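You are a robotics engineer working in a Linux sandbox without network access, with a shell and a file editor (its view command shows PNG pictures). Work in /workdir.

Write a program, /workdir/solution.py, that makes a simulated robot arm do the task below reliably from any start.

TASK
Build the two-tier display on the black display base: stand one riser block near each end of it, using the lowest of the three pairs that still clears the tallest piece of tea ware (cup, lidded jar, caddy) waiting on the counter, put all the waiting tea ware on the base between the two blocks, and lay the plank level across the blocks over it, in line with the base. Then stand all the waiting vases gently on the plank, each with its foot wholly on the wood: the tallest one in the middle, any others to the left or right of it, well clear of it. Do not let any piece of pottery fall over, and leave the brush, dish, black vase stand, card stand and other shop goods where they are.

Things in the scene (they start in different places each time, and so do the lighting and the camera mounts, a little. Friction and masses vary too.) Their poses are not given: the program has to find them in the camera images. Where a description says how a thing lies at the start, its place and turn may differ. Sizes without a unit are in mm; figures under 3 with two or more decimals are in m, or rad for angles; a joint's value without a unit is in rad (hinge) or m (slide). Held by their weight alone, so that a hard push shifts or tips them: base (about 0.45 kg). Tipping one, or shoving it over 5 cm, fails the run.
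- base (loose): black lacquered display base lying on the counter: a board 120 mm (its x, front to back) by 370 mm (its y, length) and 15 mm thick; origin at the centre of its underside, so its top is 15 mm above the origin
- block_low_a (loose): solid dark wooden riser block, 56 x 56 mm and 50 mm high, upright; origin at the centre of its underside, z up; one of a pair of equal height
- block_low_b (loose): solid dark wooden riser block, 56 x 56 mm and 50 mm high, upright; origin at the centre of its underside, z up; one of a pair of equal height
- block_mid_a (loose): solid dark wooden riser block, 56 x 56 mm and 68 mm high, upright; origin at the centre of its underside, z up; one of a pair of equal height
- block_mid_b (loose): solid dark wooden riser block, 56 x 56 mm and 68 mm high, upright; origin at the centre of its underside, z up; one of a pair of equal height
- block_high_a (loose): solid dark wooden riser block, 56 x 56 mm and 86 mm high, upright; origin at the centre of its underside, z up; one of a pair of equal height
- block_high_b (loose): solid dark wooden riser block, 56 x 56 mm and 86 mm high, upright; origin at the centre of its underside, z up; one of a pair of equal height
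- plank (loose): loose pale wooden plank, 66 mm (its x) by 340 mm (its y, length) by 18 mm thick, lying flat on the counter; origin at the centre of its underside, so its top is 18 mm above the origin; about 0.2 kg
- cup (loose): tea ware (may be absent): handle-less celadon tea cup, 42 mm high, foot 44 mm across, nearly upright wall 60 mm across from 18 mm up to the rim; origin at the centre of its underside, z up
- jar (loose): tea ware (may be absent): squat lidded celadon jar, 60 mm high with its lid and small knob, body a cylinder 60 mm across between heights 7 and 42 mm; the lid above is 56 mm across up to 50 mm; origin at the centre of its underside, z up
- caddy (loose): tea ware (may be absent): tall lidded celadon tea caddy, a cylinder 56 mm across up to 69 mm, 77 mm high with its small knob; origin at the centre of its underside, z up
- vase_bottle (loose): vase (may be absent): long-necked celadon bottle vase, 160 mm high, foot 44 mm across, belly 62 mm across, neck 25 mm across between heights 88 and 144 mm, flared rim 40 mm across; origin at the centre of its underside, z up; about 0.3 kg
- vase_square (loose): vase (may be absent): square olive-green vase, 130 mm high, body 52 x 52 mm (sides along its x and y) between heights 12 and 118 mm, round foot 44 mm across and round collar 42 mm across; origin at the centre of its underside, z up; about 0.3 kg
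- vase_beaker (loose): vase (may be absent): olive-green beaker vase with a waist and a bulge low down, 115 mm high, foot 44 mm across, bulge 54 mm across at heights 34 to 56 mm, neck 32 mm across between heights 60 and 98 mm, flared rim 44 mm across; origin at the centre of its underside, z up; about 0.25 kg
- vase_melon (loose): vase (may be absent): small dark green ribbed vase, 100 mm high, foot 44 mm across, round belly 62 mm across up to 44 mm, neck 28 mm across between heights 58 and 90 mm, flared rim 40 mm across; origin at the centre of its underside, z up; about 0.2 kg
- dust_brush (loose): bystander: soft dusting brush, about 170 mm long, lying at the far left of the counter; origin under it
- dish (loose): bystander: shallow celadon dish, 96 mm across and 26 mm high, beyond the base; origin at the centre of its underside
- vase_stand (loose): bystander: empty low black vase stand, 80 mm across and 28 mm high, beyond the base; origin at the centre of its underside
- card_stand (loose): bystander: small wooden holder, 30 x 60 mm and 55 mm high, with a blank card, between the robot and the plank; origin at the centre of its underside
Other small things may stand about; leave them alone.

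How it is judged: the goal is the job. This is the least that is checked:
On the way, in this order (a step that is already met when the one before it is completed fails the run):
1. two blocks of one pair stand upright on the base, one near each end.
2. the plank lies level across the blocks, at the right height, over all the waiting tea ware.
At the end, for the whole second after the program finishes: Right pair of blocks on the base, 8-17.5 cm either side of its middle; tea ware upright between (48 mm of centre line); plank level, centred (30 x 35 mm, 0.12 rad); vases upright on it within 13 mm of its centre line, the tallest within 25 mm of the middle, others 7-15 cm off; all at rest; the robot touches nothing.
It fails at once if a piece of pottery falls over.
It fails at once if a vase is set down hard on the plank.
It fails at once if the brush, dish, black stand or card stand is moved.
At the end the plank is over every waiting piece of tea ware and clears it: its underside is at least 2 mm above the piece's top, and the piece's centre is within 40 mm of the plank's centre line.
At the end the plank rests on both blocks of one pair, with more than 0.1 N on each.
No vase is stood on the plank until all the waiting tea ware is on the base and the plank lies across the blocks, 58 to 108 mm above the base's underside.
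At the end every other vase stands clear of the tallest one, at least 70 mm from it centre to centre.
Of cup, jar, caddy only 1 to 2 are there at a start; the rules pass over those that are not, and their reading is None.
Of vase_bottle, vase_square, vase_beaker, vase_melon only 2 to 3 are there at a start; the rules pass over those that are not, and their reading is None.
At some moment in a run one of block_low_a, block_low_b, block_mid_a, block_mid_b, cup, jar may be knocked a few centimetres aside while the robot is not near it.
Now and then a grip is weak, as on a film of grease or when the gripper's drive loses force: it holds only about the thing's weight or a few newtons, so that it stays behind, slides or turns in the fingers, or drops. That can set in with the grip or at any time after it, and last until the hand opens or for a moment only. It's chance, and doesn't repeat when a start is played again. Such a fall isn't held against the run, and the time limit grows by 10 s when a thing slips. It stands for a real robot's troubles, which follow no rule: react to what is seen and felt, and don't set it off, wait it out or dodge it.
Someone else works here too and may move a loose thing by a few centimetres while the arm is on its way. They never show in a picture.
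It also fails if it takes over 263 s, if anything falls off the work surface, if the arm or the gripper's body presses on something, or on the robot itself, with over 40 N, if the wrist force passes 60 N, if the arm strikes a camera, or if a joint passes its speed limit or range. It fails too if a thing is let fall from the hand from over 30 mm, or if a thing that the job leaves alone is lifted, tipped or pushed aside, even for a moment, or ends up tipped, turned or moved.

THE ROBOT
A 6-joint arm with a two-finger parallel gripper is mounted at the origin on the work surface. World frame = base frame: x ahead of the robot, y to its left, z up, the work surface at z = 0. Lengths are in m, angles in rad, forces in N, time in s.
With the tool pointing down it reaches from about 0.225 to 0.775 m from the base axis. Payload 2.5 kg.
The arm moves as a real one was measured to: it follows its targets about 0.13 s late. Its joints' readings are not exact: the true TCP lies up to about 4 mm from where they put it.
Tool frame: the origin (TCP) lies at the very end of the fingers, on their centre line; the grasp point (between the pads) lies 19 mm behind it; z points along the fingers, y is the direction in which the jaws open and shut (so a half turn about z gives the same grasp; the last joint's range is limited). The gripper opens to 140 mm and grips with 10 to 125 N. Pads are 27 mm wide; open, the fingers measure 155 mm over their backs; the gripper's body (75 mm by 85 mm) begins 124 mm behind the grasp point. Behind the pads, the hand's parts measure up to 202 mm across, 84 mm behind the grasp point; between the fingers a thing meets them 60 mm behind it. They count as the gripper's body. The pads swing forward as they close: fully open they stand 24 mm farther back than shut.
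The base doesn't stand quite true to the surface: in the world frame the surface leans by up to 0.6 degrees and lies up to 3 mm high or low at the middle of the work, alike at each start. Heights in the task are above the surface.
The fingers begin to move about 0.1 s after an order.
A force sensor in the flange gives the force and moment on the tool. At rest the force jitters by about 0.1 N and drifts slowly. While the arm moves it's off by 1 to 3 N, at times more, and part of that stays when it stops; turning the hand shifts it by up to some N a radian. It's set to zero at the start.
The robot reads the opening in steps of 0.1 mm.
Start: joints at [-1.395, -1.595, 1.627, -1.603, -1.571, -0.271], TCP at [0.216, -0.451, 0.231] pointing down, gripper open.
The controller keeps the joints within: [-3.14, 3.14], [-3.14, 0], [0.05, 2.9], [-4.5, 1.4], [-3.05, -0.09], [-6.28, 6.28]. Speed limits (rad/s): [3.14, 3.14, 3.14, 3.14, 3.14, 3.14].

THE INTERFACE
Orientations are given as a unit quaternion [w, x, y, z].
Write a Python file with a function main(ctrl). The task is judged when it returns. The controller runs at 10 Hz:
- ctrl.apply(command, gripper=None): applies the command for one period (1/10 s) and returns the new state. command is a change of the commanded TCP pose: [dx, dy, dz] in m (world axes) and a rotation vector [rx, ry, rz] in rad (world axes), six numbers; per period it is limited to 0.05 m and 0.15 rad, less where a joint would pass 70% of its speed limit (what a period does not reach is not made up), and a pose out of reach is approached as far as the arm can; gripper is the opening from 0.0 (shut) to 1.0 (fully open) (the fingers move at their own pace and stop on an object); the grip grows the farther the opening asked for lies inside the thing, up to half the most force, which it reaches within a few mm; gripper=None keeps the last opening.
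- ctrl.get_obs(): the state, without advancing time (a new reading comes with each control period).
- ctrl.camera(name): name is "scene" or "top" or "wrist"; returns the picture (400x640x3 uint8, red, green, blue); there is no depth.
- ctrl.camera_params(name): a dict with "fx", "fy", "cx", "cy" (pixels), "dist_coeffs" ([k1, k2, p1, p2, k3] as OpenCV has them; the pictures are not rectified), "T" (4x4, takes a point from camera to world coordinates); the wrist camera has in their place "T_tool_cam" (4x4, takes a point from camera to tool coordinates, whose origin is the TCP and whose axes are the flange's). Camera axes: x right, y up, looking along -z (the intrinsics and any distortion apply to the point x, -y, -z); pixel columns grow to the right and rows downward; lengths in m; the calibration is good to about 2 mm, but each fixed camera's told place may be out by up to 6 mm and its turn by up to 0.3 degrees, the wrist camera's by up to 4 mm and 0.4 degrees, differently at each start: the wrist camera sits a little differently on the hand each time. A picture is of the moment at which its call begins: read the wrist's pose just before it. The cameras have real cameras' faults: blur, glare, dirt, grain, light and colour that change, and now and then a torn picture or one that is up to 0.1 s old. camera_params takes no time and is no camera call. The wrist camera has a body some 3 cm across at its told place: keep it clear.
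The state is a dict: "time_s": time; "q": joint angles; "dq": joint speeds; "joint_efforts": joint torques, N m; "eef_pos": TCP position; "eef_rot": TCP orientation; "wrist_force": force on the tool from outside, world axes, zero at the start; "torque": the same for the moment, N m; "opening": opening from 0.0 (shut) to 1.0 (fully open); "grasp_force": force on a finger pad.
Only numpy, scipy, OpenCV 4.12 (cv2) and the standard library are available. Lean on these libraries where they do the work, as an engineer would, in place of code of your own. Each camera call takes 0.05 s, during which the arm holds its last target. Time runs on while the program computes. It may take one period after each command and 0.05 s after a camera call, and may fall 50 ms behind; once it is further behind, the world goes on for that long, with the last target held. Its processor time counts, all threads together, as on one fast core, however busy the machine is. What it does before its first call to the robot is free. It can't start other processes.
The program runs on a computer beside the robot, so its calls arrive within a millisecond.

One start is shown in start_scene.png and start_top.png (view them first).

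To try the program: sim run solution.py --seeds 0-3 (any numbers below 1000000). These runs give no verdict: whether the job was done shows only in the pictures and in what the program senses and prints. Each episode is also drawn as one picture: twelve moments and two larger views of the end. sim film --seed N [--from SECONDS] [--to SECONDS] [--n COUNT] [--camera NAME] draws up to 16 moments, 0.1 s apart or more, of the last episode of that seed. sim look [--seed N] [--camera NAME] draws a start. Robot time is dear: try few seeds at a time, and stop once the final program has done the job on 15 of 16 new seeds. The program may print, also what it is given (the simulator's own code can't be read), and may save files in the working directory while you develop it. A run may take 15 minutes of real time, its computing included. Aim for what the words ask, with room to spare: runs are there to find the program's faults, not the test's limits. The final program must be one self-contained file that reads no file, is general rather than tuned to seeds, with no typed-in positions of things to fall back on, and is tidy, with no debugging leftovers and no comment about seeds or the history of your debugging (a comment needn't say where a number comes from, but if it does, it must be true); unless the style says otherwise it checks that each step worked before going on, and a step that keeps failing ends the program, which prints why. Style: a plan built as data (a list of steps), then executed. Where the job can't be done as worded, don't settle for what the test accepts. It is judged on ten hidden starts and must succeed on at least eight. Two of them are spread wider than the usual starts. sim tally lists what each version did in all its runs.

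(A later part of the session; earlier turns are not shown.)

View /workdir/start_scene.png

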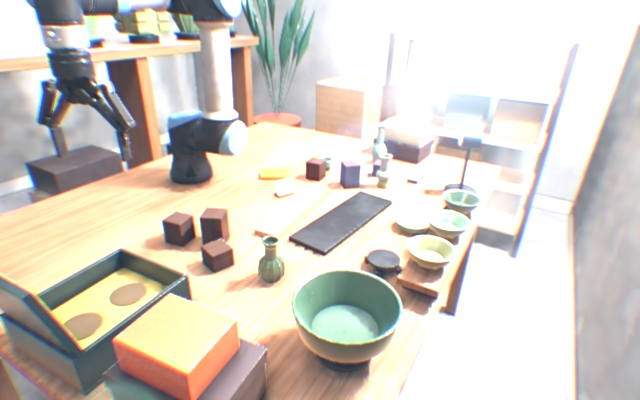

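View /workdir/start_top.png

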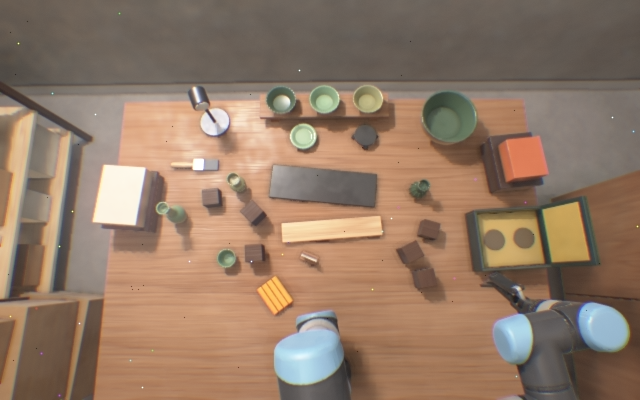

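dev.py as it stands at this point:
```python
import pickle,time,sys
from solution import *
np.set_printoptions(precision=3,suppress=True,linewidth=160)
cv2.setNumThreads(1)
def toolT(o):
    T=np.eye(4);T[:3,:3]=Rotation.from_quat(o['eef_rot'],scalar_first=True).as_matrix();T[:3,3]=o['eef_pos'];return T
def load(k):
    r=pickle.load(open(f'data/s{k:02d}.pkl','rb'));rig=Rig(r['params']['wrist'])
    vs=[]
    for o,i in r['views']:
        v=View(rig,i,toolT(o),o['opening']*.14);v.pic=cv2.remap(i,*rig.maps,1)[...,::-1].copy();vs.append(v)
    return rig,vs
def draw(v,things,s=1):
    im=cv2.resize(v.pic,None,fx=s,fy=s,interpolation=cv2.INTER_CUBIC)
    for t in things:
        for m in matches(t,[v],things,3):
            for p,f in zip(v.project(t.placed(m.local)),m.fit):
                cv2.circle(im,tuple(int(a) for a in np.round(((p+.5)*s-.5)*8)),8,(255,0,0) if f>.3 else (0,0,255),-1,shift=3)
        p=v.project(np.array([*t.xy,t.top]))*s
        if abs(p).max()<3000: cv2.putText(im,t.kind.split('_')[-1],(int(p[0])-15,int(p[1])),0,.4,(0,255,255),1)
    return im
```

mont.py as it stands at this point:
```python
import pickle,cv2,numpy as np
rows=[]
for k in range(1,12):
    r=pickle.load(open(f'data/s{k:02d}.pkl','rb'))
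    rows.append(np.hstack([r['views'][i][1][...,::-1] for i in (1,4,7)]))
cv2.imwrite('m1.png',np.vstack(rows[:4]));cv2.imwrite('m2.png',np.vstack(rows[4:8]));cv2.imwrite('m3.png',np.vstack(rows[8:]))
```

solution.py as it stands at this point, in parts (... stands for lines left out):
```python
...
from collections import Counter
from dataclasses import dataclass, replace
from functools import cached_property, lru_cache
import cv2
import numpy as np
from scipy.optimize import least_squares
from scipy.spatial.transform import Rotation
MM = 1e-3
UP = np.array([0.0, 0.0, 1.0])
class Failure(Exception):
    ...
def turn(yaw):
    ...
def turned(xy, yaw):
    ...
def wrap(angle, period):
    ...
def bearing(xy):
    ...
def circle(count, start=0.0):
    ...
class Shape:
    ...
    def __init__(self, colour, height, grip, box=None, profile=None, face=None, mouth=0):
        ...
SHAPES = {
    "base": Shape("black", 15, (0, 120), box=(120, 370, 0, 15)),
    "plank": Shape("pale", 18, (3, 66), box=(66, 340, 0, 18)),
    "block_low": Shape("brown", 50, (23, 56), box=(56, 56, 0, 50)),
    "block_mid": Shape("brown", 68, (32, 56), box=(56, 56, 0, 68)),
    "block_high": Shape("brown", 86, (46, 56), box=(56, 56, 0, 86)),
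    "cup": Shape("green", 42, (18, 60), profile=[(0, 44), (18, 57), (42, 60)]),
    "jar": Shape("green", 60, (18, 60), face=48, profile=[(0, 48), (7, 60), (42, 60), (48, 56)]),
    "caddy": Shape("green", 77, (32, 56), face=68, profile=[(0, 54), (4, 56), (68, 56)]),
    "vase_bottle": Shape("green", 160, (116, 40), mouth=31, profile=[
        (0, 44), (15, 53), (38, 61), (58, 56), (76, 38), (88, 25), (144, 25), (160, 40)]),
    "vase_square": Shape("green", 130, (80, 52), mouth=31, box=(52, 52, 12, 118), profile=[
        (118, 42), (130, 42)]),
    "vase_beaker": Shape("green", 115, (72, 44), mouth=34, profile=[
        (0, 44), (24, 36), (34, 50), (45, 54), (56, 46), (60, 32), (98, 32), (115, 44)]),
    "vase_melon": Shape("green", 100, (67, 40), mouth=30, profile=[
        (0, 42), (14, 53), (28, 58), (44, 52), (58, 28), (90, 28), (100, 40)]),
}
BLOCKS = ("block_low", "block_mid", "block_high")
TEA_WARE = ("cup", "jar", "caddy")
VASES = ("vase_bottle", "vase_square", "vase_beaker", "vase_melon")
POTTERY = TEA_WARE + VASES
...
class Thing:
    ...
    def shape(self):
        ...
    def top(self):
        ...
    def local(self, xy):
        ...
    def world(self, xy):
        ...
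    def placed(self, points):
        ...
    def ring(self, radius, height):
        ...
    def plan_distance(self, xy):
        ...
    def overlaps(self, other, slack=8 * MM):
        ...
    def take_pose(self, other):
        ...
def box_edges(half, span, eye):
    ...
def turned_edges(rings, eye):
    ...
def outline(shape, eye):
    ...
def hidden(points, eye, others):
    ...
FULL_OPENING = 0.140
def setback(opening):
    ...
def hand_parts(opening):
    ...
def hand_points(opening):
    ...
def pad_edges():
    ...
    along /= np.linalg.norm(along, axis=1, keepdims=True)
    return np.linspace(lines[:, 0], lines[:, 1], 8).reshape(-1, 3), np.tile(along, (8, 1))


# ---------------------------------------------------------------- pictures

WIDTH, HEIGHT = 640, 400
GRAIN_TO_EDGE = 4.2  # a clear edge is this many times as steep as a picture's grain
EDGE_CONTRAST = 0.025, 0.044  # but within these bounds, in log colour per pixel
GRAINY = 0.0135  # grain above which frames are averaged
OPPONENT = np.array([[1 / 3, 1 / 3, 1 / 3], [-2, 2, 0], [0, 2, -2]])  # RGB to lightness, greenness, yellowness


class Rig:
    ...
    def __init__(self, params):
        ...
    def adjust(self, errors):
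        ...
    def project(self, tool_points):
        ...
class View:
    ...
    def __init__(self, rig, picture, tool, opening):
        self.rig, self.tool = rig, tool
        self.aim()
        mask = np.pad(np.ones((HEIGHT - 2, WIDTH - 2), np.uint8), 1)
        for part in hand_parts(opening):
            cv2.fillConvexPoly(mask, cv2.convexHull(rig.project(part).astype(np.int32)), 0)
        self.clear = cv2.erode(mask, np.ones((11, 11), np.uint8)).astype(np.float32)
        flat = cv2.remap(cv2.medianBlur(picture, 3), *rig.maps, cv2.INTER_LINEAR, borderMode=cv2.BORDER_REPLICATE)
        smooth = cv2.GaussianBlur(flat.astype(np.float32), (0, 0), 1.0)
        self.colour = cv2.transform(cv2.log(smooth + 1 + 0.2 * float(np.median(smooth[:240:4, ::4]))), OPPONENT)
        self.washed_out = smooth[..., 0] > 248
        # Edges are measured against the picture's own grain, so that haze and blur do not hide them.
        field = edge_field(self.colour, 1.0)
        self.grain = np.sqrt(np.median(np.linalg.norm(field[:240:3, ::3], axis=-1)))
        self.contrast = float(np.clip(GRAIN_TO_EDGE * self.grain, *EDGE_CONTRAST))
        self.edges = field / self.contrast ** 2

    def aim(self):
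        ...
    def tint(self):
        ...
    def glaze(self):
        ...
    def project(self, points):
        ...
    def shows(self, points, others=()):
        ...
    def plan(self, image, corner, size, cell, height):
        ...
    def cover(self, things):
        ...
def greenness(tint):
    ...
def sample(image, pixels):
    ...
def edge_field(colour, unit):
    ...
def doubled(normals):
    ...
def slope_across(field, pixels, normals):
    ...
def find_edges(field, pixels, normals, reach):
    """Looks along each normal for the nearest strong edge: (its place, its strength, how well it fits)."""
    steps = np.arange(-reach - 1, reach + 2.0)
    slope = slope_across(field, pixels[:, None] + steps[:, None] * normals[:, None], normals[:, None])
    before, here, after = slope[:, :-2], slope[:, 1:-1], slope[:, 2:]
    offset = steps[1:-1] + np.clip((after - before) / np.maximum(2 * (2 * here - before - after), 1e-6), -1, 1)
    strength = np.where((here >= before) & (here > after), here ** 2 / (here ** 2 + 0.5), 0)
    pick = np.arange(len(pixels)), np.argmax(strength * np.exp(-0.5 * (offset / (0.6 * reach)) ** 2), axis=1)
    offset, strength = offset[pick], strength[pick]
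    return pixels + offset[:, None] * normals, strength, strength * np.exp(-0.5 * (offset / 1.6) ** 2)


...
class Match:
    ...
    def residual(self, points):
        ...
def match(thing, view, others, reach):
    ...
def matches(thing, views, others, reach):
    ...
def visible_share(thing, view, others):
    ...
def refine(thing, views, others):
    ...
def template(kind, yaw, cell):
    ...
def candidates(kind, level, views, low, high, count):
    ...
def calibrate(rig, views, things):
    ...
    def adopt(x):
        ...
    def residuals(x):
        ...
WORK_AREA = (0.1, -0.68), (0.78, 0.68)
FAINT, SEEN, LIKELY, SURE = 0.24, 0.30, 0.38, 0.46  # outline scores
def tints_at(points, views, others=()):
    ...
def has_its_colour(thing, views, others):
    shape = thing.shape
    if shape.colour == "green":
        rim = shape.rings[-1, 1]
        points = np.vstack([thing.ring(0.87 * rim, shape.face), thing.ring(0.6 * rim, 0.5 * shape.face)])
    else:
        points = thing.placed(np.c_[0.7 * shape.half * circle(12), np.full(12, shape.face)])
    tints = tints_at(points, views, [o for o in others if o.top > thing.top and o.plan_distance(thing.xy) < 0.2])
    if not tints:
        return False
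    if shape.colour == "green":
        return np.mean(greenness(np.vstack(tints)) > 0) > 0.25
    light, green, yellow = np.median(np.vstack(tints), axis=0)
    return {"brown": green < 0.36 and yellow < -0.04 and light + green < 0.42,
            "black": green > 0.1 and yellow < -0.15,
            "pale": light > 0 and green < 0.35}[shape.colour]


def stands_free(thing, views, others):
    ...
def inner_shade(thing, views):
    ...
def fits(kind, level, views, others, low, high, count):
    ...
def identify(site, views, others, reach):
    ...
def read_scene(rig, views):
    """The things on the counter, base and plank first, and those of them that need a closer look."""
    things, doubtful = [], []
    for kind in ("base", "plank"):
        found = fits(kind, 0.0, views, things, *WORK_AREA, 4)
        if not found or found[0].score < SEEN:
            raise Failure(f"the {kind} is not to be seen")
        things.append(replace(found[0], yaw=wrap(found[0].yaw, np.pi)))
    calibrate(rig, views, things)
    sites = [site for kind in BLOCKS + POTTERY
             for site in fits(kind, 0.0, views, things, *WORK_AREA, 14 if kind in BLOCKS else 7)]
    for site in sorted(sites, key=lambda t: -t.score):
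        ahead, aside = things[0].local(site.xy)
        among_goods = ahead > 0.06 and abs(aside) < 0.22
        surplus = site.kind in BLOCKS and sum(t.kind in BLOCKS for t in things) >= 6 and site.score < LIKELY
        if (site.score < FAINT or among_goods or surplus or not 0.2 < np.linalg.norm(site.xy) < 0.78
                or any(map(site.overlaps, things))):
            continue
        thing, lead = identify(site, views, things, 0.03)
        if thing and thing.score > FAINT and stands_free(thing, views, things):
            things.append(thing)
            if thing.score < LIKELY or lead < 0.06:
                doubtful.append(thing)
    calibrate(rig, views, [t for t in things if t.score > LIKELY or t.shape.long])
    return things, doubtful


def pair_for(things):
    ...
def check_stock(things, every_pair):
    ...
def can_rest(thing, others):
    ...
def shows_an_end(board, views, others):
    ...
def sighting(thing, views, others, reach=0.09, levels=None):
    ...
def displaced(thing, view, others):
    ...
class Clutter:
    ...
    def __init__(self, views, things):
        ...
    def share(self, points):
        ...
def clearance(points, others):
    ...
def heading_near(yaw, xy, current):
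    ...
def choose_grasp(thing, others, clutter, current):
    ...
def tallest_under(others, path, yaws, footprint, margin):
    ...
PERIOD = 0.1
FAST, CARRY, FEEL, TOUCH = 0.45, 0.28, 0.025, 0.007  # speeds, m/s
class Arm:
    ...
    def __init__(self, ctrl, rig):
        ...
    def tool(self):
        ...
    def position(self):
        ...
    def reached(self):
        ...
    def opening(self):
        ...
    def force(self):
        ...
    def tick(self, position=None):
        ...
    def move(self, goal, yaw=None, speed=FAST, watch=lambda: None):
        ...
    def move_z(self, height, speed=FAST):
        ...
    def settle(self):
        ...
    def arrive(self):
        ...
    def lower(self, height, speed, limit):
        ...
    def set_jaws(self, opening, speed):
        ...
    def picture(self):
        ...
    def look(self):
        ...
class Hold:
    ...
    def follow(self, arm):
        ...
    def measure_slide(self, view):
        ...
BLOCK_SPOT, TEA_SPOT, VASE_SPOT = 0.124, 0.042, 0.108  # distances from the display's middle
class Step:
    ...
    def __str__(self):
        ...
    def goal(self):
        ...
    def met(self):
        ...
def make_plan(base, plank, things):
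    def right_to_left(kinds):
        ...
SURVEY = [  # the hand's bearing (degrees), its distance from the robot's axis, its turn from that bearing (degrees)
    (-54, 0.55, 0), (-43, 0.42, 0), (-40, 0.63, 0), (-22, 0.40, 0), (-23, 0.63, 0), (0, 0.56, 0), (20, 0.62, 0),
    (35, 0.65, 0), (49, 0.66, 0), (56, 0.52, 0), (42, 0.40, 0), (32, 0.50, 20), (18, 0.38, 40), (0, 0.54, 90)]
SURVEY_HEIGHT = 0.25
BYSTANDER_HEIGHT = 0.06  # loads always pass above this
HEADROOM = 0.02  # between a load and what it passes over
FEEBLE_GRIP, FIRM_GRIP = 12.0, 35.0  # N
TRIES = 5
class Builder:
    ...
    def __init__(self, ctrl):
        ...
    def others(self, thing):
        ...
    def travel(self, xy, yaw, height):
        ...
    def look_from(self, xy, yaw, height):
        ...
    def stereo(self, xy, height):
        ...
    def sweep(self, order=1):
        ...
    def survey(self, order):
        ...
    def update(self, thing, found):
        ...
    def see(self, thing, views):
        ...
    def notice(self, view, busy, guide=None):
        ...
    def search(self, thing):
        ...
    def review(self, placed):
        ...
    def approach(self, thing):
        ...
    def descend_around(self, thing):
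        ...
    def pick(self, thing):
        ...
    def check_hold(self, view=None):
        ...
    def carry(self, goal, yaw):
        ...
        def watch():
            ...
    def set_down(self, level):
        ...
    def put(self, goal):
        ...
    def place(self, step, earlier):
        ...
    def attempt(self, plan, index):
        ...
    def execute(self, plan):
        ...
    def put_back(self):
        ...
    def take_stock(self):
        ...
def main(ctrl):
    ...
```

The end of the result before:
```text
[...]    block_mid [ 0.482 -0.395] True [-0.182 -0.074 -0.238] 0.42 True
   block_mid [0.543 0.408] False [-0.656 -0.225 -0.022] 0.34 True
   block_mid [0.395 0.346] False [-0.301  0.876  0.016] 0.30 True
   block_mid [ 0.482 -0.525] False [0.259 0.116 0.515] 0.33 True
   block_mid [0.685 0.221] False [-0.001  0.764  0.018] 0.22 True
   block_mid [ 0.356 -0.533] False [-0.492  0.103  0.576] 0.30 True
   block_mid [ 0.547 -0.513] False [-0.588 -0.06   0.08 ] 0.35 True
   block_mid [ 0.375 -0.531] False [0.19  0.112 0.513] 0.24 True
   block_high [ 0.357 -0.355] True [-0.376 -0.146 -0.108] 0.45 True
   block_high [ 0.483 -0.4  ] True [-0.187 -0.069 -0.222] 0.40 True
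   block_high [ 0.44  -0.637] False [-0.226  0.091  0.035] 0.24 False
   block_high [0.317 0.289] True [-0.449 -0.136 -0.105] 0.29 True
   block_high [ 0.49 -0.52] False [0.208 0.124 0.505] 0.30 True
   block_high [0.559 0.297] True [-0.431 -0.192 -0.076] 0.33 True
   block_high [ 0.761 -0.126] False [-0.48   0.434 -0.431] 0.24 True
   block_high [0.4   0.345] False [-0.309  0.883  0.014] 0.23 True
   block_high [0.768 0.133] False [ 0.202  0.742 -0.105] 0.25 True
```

```bash
cd /workdir && cat > t10.py <<'EOF'
from dev import *
import solution as S
S.SEEN=.27
rig,vs=load(128);vs=vs[:14]
th,db=read_scene(rig,vs);print(rig.errors*1e3,[(t.kind,round(t.score,2)) for t in th])
a=[draw(vs[i],th,1.4) for i in (5,3,1,6)]
cv2.imwrite('m1.png',np.vstack([np.hstack(a[:2]),np.hstack(a[2:])]))
import glob
for f in sorted(glob.glob('data/r1??.res')):
    e,t=pickle.load(open(f,'rb'));print(f,e*1e3)
EOF
python3 t10.py
```

View /workdir/m1.png

```text
[-0.257  2.585  1.301  1.287 -6.821  0.34  -2.015 10.078  2.168] [('base', np.float64(0.29)), ('plank', np.float64(0.4)), ('caddy', np.float64(0.65)), ('vase_bottle', np.float64(0.56)), ('jar', np.float64(0.56)), ('block_low', np.float64(0.47)), ('block_high', np.float64(0.45)), ('vase_melon', np.float64(0.44)), ('block_mid', np.float64(0.42)), ('block_mid', np.float64(0.36)), ('block_low', np.float64(0.32)), ('block_high', np.float64(0.3)), ('jar', np.float64(0.29))]
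data/r100.res [ 2.716 -1.034  4.18  -5.073 -0.504  2.301 -4.451  1.089 -2.648]
data/r101.res [ 1.791  3.287  2.642 -1.467  3.117  3.036 -3.872  1.015  1.756]
data/r102.res [ 3.584 -0.211  1.792  0.803  0.012 -2.76  -2.158  6.342 -0.1  ]
data/r103.res [ 0.459 -0.124  4.377 -3.252  0.205 -0.265 -3.461  5.24   2.057]
data/r104.res [-0.291  0.338 -0.681 -2.109  1.575  3.673 -3.744 -1.054  0.504]
data/r105.res [-2.81  -0.816  1.173 -1.578  2.297 -1.632 -3.399  5.023  0.595]
data/r107.res [ 0.47   1.54   2.802  0.132  3.831  4.173 -2.556 -0.892  1.234]
data/r108.res [ 1.361  1.901  2.675  2.572  2.067 -3.48  -2.667  4.851  3.641]
data/r111.res [ 4.513 -0.819  0.529  2.808 -1.911 -0.142 -2.977  2.152  0.891]
data/r112.res [-0.149 -0.608  4.179 -5.995 -0.295 -1.831 -3.051  1.812  3.74 ]
data/r113.res [ 1.692 -1.246  4.334  3.074 -5.399 -1.131 -2.696 -0.558  1.095]
data/r114.res [ 3.042 -0.906  3.268 -4.626 -3.606  1.125 -2.627  4.526  2.504]
data/r115.res [-0.663  4.54   4.544  0.751  5.977 -0.606 -5.367  1.93   7.869]
data/r116.res [ 3.038  1.39   4.464  1.42  -0.778 -0.986 -3.133  0.525  1.793]
data/r117.res [-1.208  1.148  4.979  0.803 -1.203 -2.44  -3.023  1.235  2.84 ]
```

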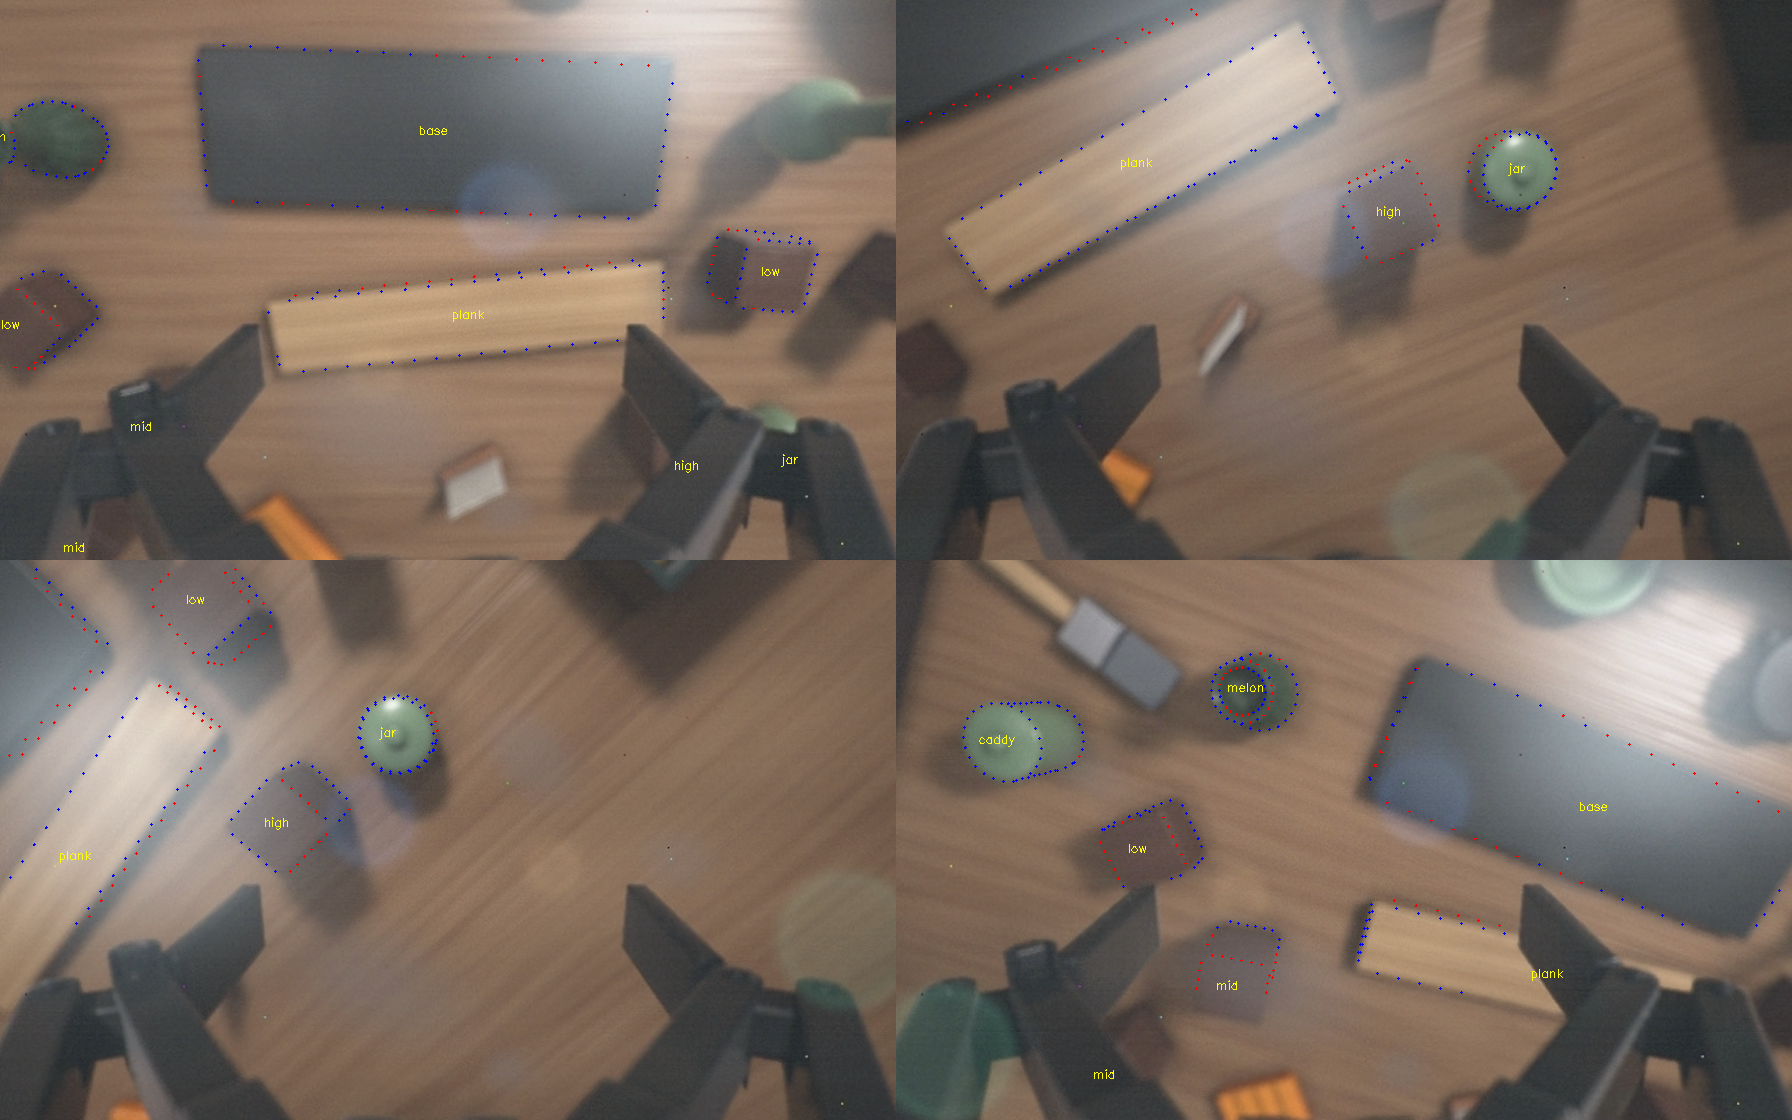

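```bash
cd /workdir && cp solution.py v16.py && cat > truth.py <<'EOF'
from dev import *
import solution as S, os
from multiprocessing import Pool
KS=[100,101,102,103,104,105,106,107,108,109,111,112,113,114,115,116,117,125,127,128,131]
def nv(k): return 13 if k in (101,104,107,111) else 14
def first(k):
    r=pickle.load(open(f'data/s{k:02d}.pkl','rb'));rig=Rig(r['params']['wrist']);groups=[]
    for o,i in r['views']:
        if groups and np.allclose(groups[-1][0]['eef_pos'],o['eef_pos'],atol=.01): groups[-1][1].append(i)
        else: groups.append((o,[i]))
        if len(groups)>nv(k): break
    return r['params']['wrist'],[(o,np.mean(i,0).round().astype(np.uint8)) for o,i in groups[:nv(k)]]
def f(k):
    p,g=first(k);pickle.dump((p,g),open(f'data/f{k}.pkl','wb'))
    rig=Rig(p);vs=[View(rig,i,toolT(o),o['opening']*.14) for o,i in g]
    S.SEEN=.27
    th,db=read_scene(rig,vs)
    bl=[]
    for v in vs:
        a=np.linalg.norm(edge_field(v.colour,1.)[:220],axis=-1)**.5;b=np.linalg.norm(edge_field(cv2.GaussianBlur(v.colour,(0,0),3),1.)[:220],axis=-1)**.5
        bl.append(np.percentile(a,99)/np.percentile(b,99))
    pickle.dump((rig.errors,th),open(f'data/t{k}.res','wb'))
    return '%d sharp %.2f (%.2f-%.2f) grain %.1f '%(k,np.median(bl),min(bl),max(bl),1e3*np.median([v.grain for v in vs]))+' '.join('%s%.2f%s'%(t.kind.split('_')[-1],t.score,'?'*(t in db)) for t in th)
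if __name__=='__main__':
    print('\n'.join(Pool(4).map(f,KS)))
EOF
time python3 truth.py
```

```text
100 sharp 1.46 (1.35-1.57) grain 8.4 base0.55 plank0.60 jar0.58 mid0.58 low0.57 high0.56 bottle0.55 mid0.51 high0.50 melon0.48 low0.47 beaker0.37?
101 sharp 1.44 (1.40-1.60) grain 10.7 base0.58 plank0.57 low0.64 cup0.64 mid0.64 low0.58 mid0.56 high0.52 high0.49 melon0.47 bottle0.44
102 sharp 1.39 (1.31-1.47) grain 7.9 base0.49 plank0.54 cup0.65 bottle0.61 mid0.57 melon0.51 high0.48 low0.47 low0.46 high0.45 mid0.43
103 sharp 1.48 (1.37-1.66) grain 10.1 base0.63 plank0.59 caddy0.66 square0.58 mid0.58 cup0.56 high0.54 beaker0.51 melon0.51 low0.50 high0.49 mid0.43 low0.40
104 sharp 1.46 (1.37-1.54) grain 8.7 base0.51 plank0.67 square0.63 jar0.61 mid0.57 high0.54 low0.52 mid0.52 beaker0.52 low0.51 high0.48
105 sharp 1.47 (1.37-1.57) grain 11.9 base0.52 plank0.57 caddy0.70 jar0.69 bottle0.61 mid0.58 high0.58 high0.57 mid0.54 square0.53 melon0.48 low0.47 low0.45
106 sharp 1.46 (1.32-1.56) grain 10.7 base0.54 plank0.57 caddy0.73 beaker0.60 cup0.58 square0.58 mid0.51 low0.48 high0.48 mid0.45 high0.42 low0.42
107 sharp 1.42 (1.38-1.55) grain 8.8 base0.57 plank0.63 jar0.64 cup0.63 low0.62 square0.60 mid0.54 high0.52? beaker0.51 mid0.48 melon0.48 low0.44 high0.38?
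108 sharp 1.47 (1.37-1.54) grain 9.5 base0.53 plank0.55 cup0.63 high0.63 bottle0.62 low0.64 mid0.58 mid0.53 square0.53 low0.52 high0.48
109 sharp 1.41 (1.33-1.47) grain 8.4 base0.59 plank0.60 caddy0.71 cup0.66 high0.64 low0.64 high0.60 low0.58 mid0.56 mid0.54 beaker0.53 bottle0.48
111 sharp 1.48 (1.41-1.61) grain 10.1 base0.51 plank0.53 caddy0.71 beaker0.62 mid0.57 high0.56 square0.56 low0.55 high0.55 low0.53 mid0.51
112 sharp 1.51 (1.40-1.61) grain 11.5 base0.56 plank0.54 caddy0.72 mid0.61 jar0.60 mid0.58 high0.58 low0.57 beaker0.56 bottle0.53 high0.53 low0.53
113 sharp 1.48 (1.36-1.60) grain 9.2 base0.53 plank0.55 jar0.65 mid0.64 mid0.63 high0.60 cup0.58 high0.60 low0.58 bottle0.56 melon0.45 low0.43
114 sharp 1.43 (1.31-1.51) grain 10.7 base0.57 plank0.59 jar0.60 square0.56 high0.54 low0.51 high0.51 bottle0.50 mid0.50 mid0.50 low0.47
115 sharp 1.51 (1.44-1.63) grain 9.0 base0.58 plank0.52 low0.63 cup0.60 square0.59 mid0.57 jar0.56 high0.55 mid0.52 high0.50 low0.47 beaker0.38
116 sharp 1.44 (1.36-1.54) grain 9.5 base0.52 plank0.63 jar0.61 mid0.53 low0.52 high0.50 mid0.50 high0.49 melon0.48 square0.47 low0.46
117 sharp 1.50 (1.35-1.62) grain 11.4 base0.59 plank0.57 square0.59 low0.58 high0.58 mid0.58 mid0.57 high0.55 jar0.55 bottle0.54 low0.48 beaker0.47
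125 sharp 1.51 (1.36-1.57) grain 10.2 base0.55 plank0.48 bottle0.62 mid0.60 high0.56 cup0.55 mid0.55 low0.55 low0.54 high0.53? square0.52
127 sharp 1.42 (1.38-1.51) grain 9.5 base0.50 plank0.50 caddy0.68 jar0.67 beaker0.59 bottle0.58 melon0.49 high0.45 high0.45 low0.43 mid0.40 low0.41 mid0.38
128 sharp 1.34 (1.27-1.40) grain 8.8 base0.29 plank0.40 caddy0.65 bottle0.56 jar0.56 low0.47 high0.45 melon0.44 mid0.42 mid0.36? low0.32? high0.30? jar0.29?
131 sharp 1.51 (1.39-1.64) grain 12.2 base0.55 plank0.53 mid0.54 mid0.53 low0.52 cup0.52 mid0.49? mid0.42? bottle0.43 melon0.42

real	0m37.724s
user	2m8.350s
sys	0m1.419s
```

```bash
cd /workdir && cat > fixtruth.py <<'EOF'
from dev import *
e,t=pickle.load(open('data/t128.res','rb'));pickle.dump((e,t[:-1]),open('data/t128.res','wb'))
e,t=pickle.load(open('data/t131.res','rb'))
for x in t:
    if x.kind=='block_mid' and x.xy[1]<0: x.kind='block_high'
t.append(Thing('block_low',np.array([.544,.405])));pickle.dump((e,t),open('data/t131.res','wb'))
EOF
python3 fixtruth.py
cat > ev.py <<'EOF'
import sys,importlib,pickle,time,numpy as np,cv2
from multiprocessing import Pool
from truth import KS,toolT
def f(a):
    mod,k=a;S=importlib.import_module(mod)
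    p,g=pickle.load(open(f'data/f{k}.pkl','rb'));_,T=pickle.load(open(f'data/t{k}.res','rb'))
    rig=S.Rig(p);vs=[S.View(rig,i,toolT(o),o['opening']*.14) for o,i in g]
    leads={};_id=S.identify
    def idf(*a):
        r=_id(*a)
        if r[0]: leads[r[0]]=r[1]
        return r
    S.identify=idf;t0=time.process_time()
    try: th,db=S.read_scene(rig,vs)
    except S.Failure as e: return k,str(e),None
    finally: S.identify=_id
    dt=time.process_time()-t0
    msg=[];sc=[];ld=[];lp=[];sp=[]
    for t in T:
        m=[x for x in th if np.linalg.norm(x.xy-t.xy)<.025]
        if not m: msg.append('MISS '+t.kind);continue
        x=m[0];s=1 if x.kind==t.kind else -1
        if s<0: msg.append('WRONG %s as %s%s'%(t.kind,x.kind,'?'*(x in db)))
        if t.kind in S.BLOCKS: sc.append(x.score);ld.append(s*leads.get(x,0))
        elif t.kind in S.POTTERY: sp.append(x.score);lp.append(s*leads.get(x,0))
    for x in th:
        if all(np.linalg.norm(x.xy-t.xy)>=.025 for t in T): msg.append('FALSE %s %.2f%s'%(x.kind,x.score,'?'*(x in db)))
    row=[th[0].score,th[1].score,min(sc),np.mean(sc),min(ld),np.mean(ld),min(sp),min(lp),len(db),dt,*rig.errors[[2,6,7,8]]*1e3]
    return k,' '.join(msg),row
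if __name__=='__main__':
    v='-v' in sys.argv
    for mod in [a for a in sys.argv[1:] if a!='-v']:
        R=Pool(4).map(f,[(mod,k) for k in KS],1);print('==',mod,'\n     base plank bmin bmean  lmin lmean pmin plead doubt  time  mz    z    sx    sy')
        fmt=lambda r:' '.join('%5.2f'%x for x in r)
        for k,m,r in R:
            if v or m or k in (128,131): print(k,fmt(r) if r else '',m)
        A=np.array([r for _,_,r in R if r]);print('avg',fmt(A.mean(0)));print('min',fmt(A.min(0)));print('sd ',fmt(A.std(0)))
EOF
cat > mk.py <<'EOF'
import sys
def mk(name,*reps,src='solution.py'):
    s=open(src).read()
    for a,b in reps:
        assert s.count(a)==1,(a,s.count(a));s=s.replace(a,b)
    open(name+'.py','w').write(s)
LOW=('found[0].score < SEEN:','found[0].score < FAINT:')
COL=('green < 0.36 and yellow < -0.04 and','green < 0.36 and yellow < -0.04 - 0.2 * min(light + 0.3, 0) and')
def edge(expr): return ('field = edge_field(self.colour, 1.0)','field = '+expr)
if __name__=='__main__':
    mk('xa',LOW,COL)
    mk('xb',LOW,COL,('(offset / 1.6)','(offset / 2.2)'))
    mk('xc',LOW,COL,edge('edge_field(cv2.transform(cv2.log(smooth + 1 + float(np.median(smooth[:240:4, ::4]))), OPPONENT), 0.6)'))
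EOF
python3 mk.py; python3 ev.py xa xb xc
```

```text
== xa 
     base plank bmin bmean  lmin lmean pmin plead doubt  time  mz    z    sx    sy
128  0.29  0.40  0.30  0.39  0.05  0.13  0.44  0.09  4.00  5.86  1.30 -1.99  9.86  1.97 FALSE jar 0.29?
131  0.55  0.53  0.42  0.51 -0.04  0.14  0.42  0.10  2.00  5.50  2.62 -2.25 -3.93 -8.80 WRONG block_high as block_mid? WRONG block_high as block_mid?
avg  0.54  0.56  0.45  0.52  0.10  0.18  0.48  0.12  0.48  5.88  2.98 -3.04  2.47  1.34
min  0.29  0.40  0.30  0.39 -0.04  0.13  0.37  0.07  0.00  5.40 -0.68 -5.37 -3.93 -8.80
sd   0.06  0.06  0.06  0.05  0.04  0.03  0.05  0.05  1.01  0.31  1.53  0.80  3.41  2.97
== xb 
     base plank bmin bmean  lmin lmean pmin plead doubt  time  mz    z    sx    sy
103  0.70  0.68  0.43  0.55  0.10  0.16  0.57  0.16  1.00  5.93  4.38 -3.46  5.24  2.06 FALSE vase_melon 0.25?
104  0.63  0.75  0.55  0.60  0.07  0.19  0.58  0.13  1.00  5.17 -0.68 -3.74 -1.05  0.50 FALSE vase_melon 0.27?
106  0.62  0.66  0.46  0.51  0.11  0.18  0.64  0.10  1.00  6.08  5.00 -2.84  4.90  3.20 FALSE vase_melon 0.27?
109  0.67  0.67  0.60  0.66  0.17  0.23  0.57  0.07  1.00  6.18  3.79 -2.98  6.34  0.56 FALSE cup 0.25?
111  0.58  0.62  0.58  0.61  0.17  0.24  0.63  0.28  1.00  5.28  0.53 -2.98  2.15  0.89 FALSE cup 0.26?
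128  0.36  0.49  0.33  0.43  0.06  0.14  0.51  0.09  3.00  5.86  1.28 -2.05 10.07  1.93 FALSE jar 0.35?
131  0.63  0.62  0.49  0.58 -0.03  0.15  0.50  0.12  2.00  5.34  2.62 -2.25 -3.93 -8.80 WRONG block_high as block_mid? WRONG block_high as block_mid?
avg  0.62  0.64  0.51  0.58  0.11  0.19  0.56  0.12  0.52  5.70  2.98 -3.05  2.55  1.36
min  0.36  0.49  0.33  0.43 -0.03  0.13  0.44  0.07  0.00  5.09 -0.68 -5.37 -3.93 -8.80
sd   0.07  0.05  0.07  0.06  0.05  0.03  0.05  0.04  0.79  0.34  1.54  0.79  3.37  2.96
== xc 
     base plank bmin bmean  lmin lmean pmin plead doubt  time  mz    z    sx    sy
128  0.27  0.42  0.33  0.39  0.08  0.14  0.43  0.09  4.00  5.82  1.09 -1.81 10.49  2.18 FALSE jar 0.29?
131  0.55  0.53  0.43  0.51  0.01  0.17  0.42  0.12  2.00  5.51  2.63 -2.77  3.06 -3.39 
avg  0.53  0.57  0.45  0.51  0.11  0.19  0.49  0.12  0.43  5.55  2.83 -2.54  5.06  1.52
min  0.27  0.42  0.33  0.39  0.01  0.13  0.37  0.07  0.00  4.93 -0.95 -4.24 -1.15 -3.39
sd   0.07  0.06  0.06  0.05  0.04  0.03  0.06  0.04  0.95  0.27  1.59  0.64  2.97  1.89
```

```bash
cd /workdir && python3 - <<'EOF'
s=open('ev.py').read()
s=s.replace("    S.identify=idf;","""    allf=[];_fits=S.fits
    def ff(*a):
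        r=_fits(*a)
        if a[-1]>6: allf.extend(r)
        return r
    S.fits=ff
    S.identify=idf;""").replace("finally: S.identify=_id","finally: S.identify=_id;S.fits=_fits")
s=s.replace("    row=[","""    fa=[x for x in allf if all(t.plan_distance(x.xy)>.025 for t in T) and .2<np.linalg.norm(x.xy)<.78 and not (T[0].local(x.xy)[0]>.06 and abs(T[0].local(x.xy)[1])<.22)]
    fb=max([x.score for x in fa if x.kind in S.BLOCKS],default=0);fp=max([x.score for x in fa if x.kind in S.POTTERY],default=0)
    row=[""").replace("*1e3]\n","*1e3,fb,fp]\n").replace("sx    sy'","sx    sy   fb    fp'").replace("print('sd ',","print('max',fmt(A.max(0)));print('sd ',")
open('ev.py','w').write(s)
EOF
cat > mk2.py <<'EOF'
from mk import *
def E(sig=1.0,off=1.0,local=False,k=4.2):
    body='''
        blurred = cv2.GaussianBlur(flat.astype(np.float32), (0, 0), %s)
        field = edge_field(cv2.transform(cv2.log(blurred + 1 + %s * float(np.median(smooth[:240:4, ::4]))), OPPONENT), %s)
'''%(sig,off,1.2/(1+off))
    r=[('\n        field = edge_field(self.colour, 1.0)\n',body),('GRAIN_TO_EDGE = 4.2','GRAIN_TO_EDGE = %s'%k)]
    if local: r.append(('self.edges = field / self.contrast ** 2','''small = np.sqrt(np.linalg.norm(field[2::4, 2::4], axis=-1))
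        small[self.clear[2::4, 2::4] == 0] = self.grain
        local = cv2.medianBlur(np.clip(small * 5000, 0, 255).astype(np.uint8), %d).astype(np.float32) / 5000
        self.edges = field / cv2.resize(np.clip(GRAIN_TO_EDGE * local, 0.018, 0.044), (WIDTH, HEIGHT))[..., None] ** 2'''%local))
    return r
if __name__=='__main__':
    mk('xb',LOW,COL,*E(1,3))
    mk('xc',LOW,COL,*E(1,1))
    mk('xd',LOW,COL,*E(1.6,1))
    mk('xe',LOW,COL,*E(1,1,41))
EOF
python3 mk2.py; python3 ev.py xa xc xb xd xe
```

```text
== xa 
     base plank bmin bmean  lmin lmean pmin plead doubt  time  mz    z    sx    sy   fb    fp
128  0.29  0.40  0.30  0.39  0.05  0.13  0.44  0.09  4.00  6.26  1.30 -1.99  9.86  1.97  0.00  0.29 FALSE jar 0.29?
131  0.55  0.53  0.42  0.51 -0.04  0.14  0.42  0.10  2.00  5.91  2.62 -2.25 -3.93 -8.80  0.19  0.21 WRONG block_high as block_mid? WRONG block_high as block_mid?
avg  0.54  0.56  0.45  0.52  0.10  0.18  0.48  0.12  0.48  5.88  2.98 -3.04  2.47  1.34  0.18  0.27
min  0.29  0.40  0.30  0.39 -0.04  0.13  0.37  0.07  0.00  5.40 -0.68 -5.37 -3.93 -8.80  0.00  0.00
max  0.63  0.67  0.54  0.59  0.16  0.24  0.58  0.31  4.00  6.41  5.00 -1.94  9.86  7.87  0.32  0.37
sd   0.06  0.06  0.06  0.05  0.04  0.03  0.05  0.05  1.01  0.32  1.53  0.80  3.41  2.97  0.10  0.11
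== xc 
     base plank bmin bmean  lmin lmean pmin plead doubt  time  mz    z    sx    sy   fb    fp
128  0.27  0.42  0.33  0.39  0.08  0.14  0.43  0.09  4.00  6.24  1.09 -1.81 10.49  2.18  0.23  0.29 FALSE jar 0.29?
131  0.55  0.53  0.43  0.51  0.01  0.17  0.42  0.12  2.00  5.73  2.63 -2.77  3.06 -3.39  0.19  0.16 
avg  0.53  0.57  0.45  0.51  0.11  0.19  0.49  0.12  0.43  5.99  2.83 -2.54  5.06  1.52  0.19  0.27
min  0.27  0.42  0.33  0.39  0.01  0.13  0.37  0.07  0.00  5.41 -0.95 -4.24 -1.15 -3.39  0.00  0.00
max  0.60  0.69  0.54  0.59  0.18  0.23  0.60  0.27  4.00  6.65  4.89 -1.71 10.49  5.72  0.33  0.36
sd   0.07  0.06  0.06  0.05  0.04  0.03  0.06  0.04  0.95  0.32  1.59  0.64  2.97  1.89  0.08  0.09
== xb 
     base plank bmin bmean  lmin lmean pmin plead doubt  time  mz    z    sx    sy   fb    fp
128  0.25  0.43  0.33  0.39  0.08  0.14  0.42  0.09  4.00  5.70  0.94 -1.77 10.62  2.13  0.23  0.28 FALSE jar 0.28?
131  0.53  0.55  0.46  0.53  0.08  0.20  0.43  0.13  0.00  5.55  2.54 -2.57  4.92 -2.13  0.21  0.18 
avg  0.52  0.58  0.45  0.51  0.12  0.19  0.50  0.11  0.43  5.85  2.69 -2.20  5.93  1.52  0.18  0.27
min  0.25  0.43  0.33  0.39  0.05  0.14  0.37  0.02  0.00  5.37 -1.11 -3.75 -2.15 -2.13  0.00  0.00
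max  0.60  0.69  0.54  0.59  0.19  0.23  0.61  0.23  4.00  6.44  4.72 -1.51 10.62  4.75  0.33  0.37
sd   0.07  0.06  0.06  0.05  0.04  0.03  0.07  0.04  0.90  0.32  1.58  0.58  3.07  1.64  0.09  0.09
== xd 
     base plank bmin bmean  lmin lmean pmin plead doubt  time  mz    z    sx    sy   fb    fp
128  0.25  0.44  0.35  0.41  0.10  0.16  0.43  0.09  4.00  5.80  1.20 -2.05 11.08  2.56  0.00  0.29 FALSE jar 0.28?
131  0.52  0.53  0.41  0.51  0.06  0.19  0.41  0.13  1.00  5.40  2.94 -3.01  4.34 -3.00  0.19  0.15 
avg  0.52  0.57  0.44  0.52  0.13  0.20  0.48  0.11  0.52  5.75  3.03 -2.73  5.51  1.48  0.16  0.25
min  0.25  0.44  0.34  0.41  0.04  0.14  0.34  0.01  0.00  5.12 -0.80 -4.21 -1.02 -3.00  0.00  0.00
max  0.59  0.68  0.55  0.61  0.20  0.24  0.59  0.23  4.00  6.36  5.08 -1.96 11.08  5.60  0.33  0.36
sd   0.07  0.06  0.06  0.05  0.04  0.03  0.07  0.04  0.91  0.36  1.61  0.61  2.94  1.86  0.10  0.12
== xe 
     base plank bmin bmean  lmin lmean pmin plead doubt  time  mz    z    sx    sy   fb    fp
128  0.27  0.42  0.31  0.38  0.08  0.14  0.43  0.09  4.00  5.88  1.06 -1.78 10.88  2.04  0.23  0.29 FALSE jar 0.29?
131  0.55  0.53  0.43  0.51  0.01  0.17  0.42  0.13  2.00  5.58  2.63 -2.76  3.00 -3.40  0.19  0.17 
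avg  0.54  0.57  0.44  0.50  0.11  0.18  0.49  0.12  0.52  5.77  2.82 -2.51  4.83  1.52  0.19  0.27
min  0.27  0.42  0.31  0.38  0.01  0.12  0.36  0.07  0.00  5.31 -0.94 -4.28 -1.60 -3.40  0.00  0.00
max  0.60  0.68  0.53  0.59  0.18  0.23  0.59  0.27  4.00  6.33  4.90 -1.63 10.88  5.77  0.33  0.36
sd   0.07  0.06  0.06  0.05  0.04  0.03  0.06  0.04  0.96  0.27  1.59  0.67  3.06  1.93  0.08  0.08
```

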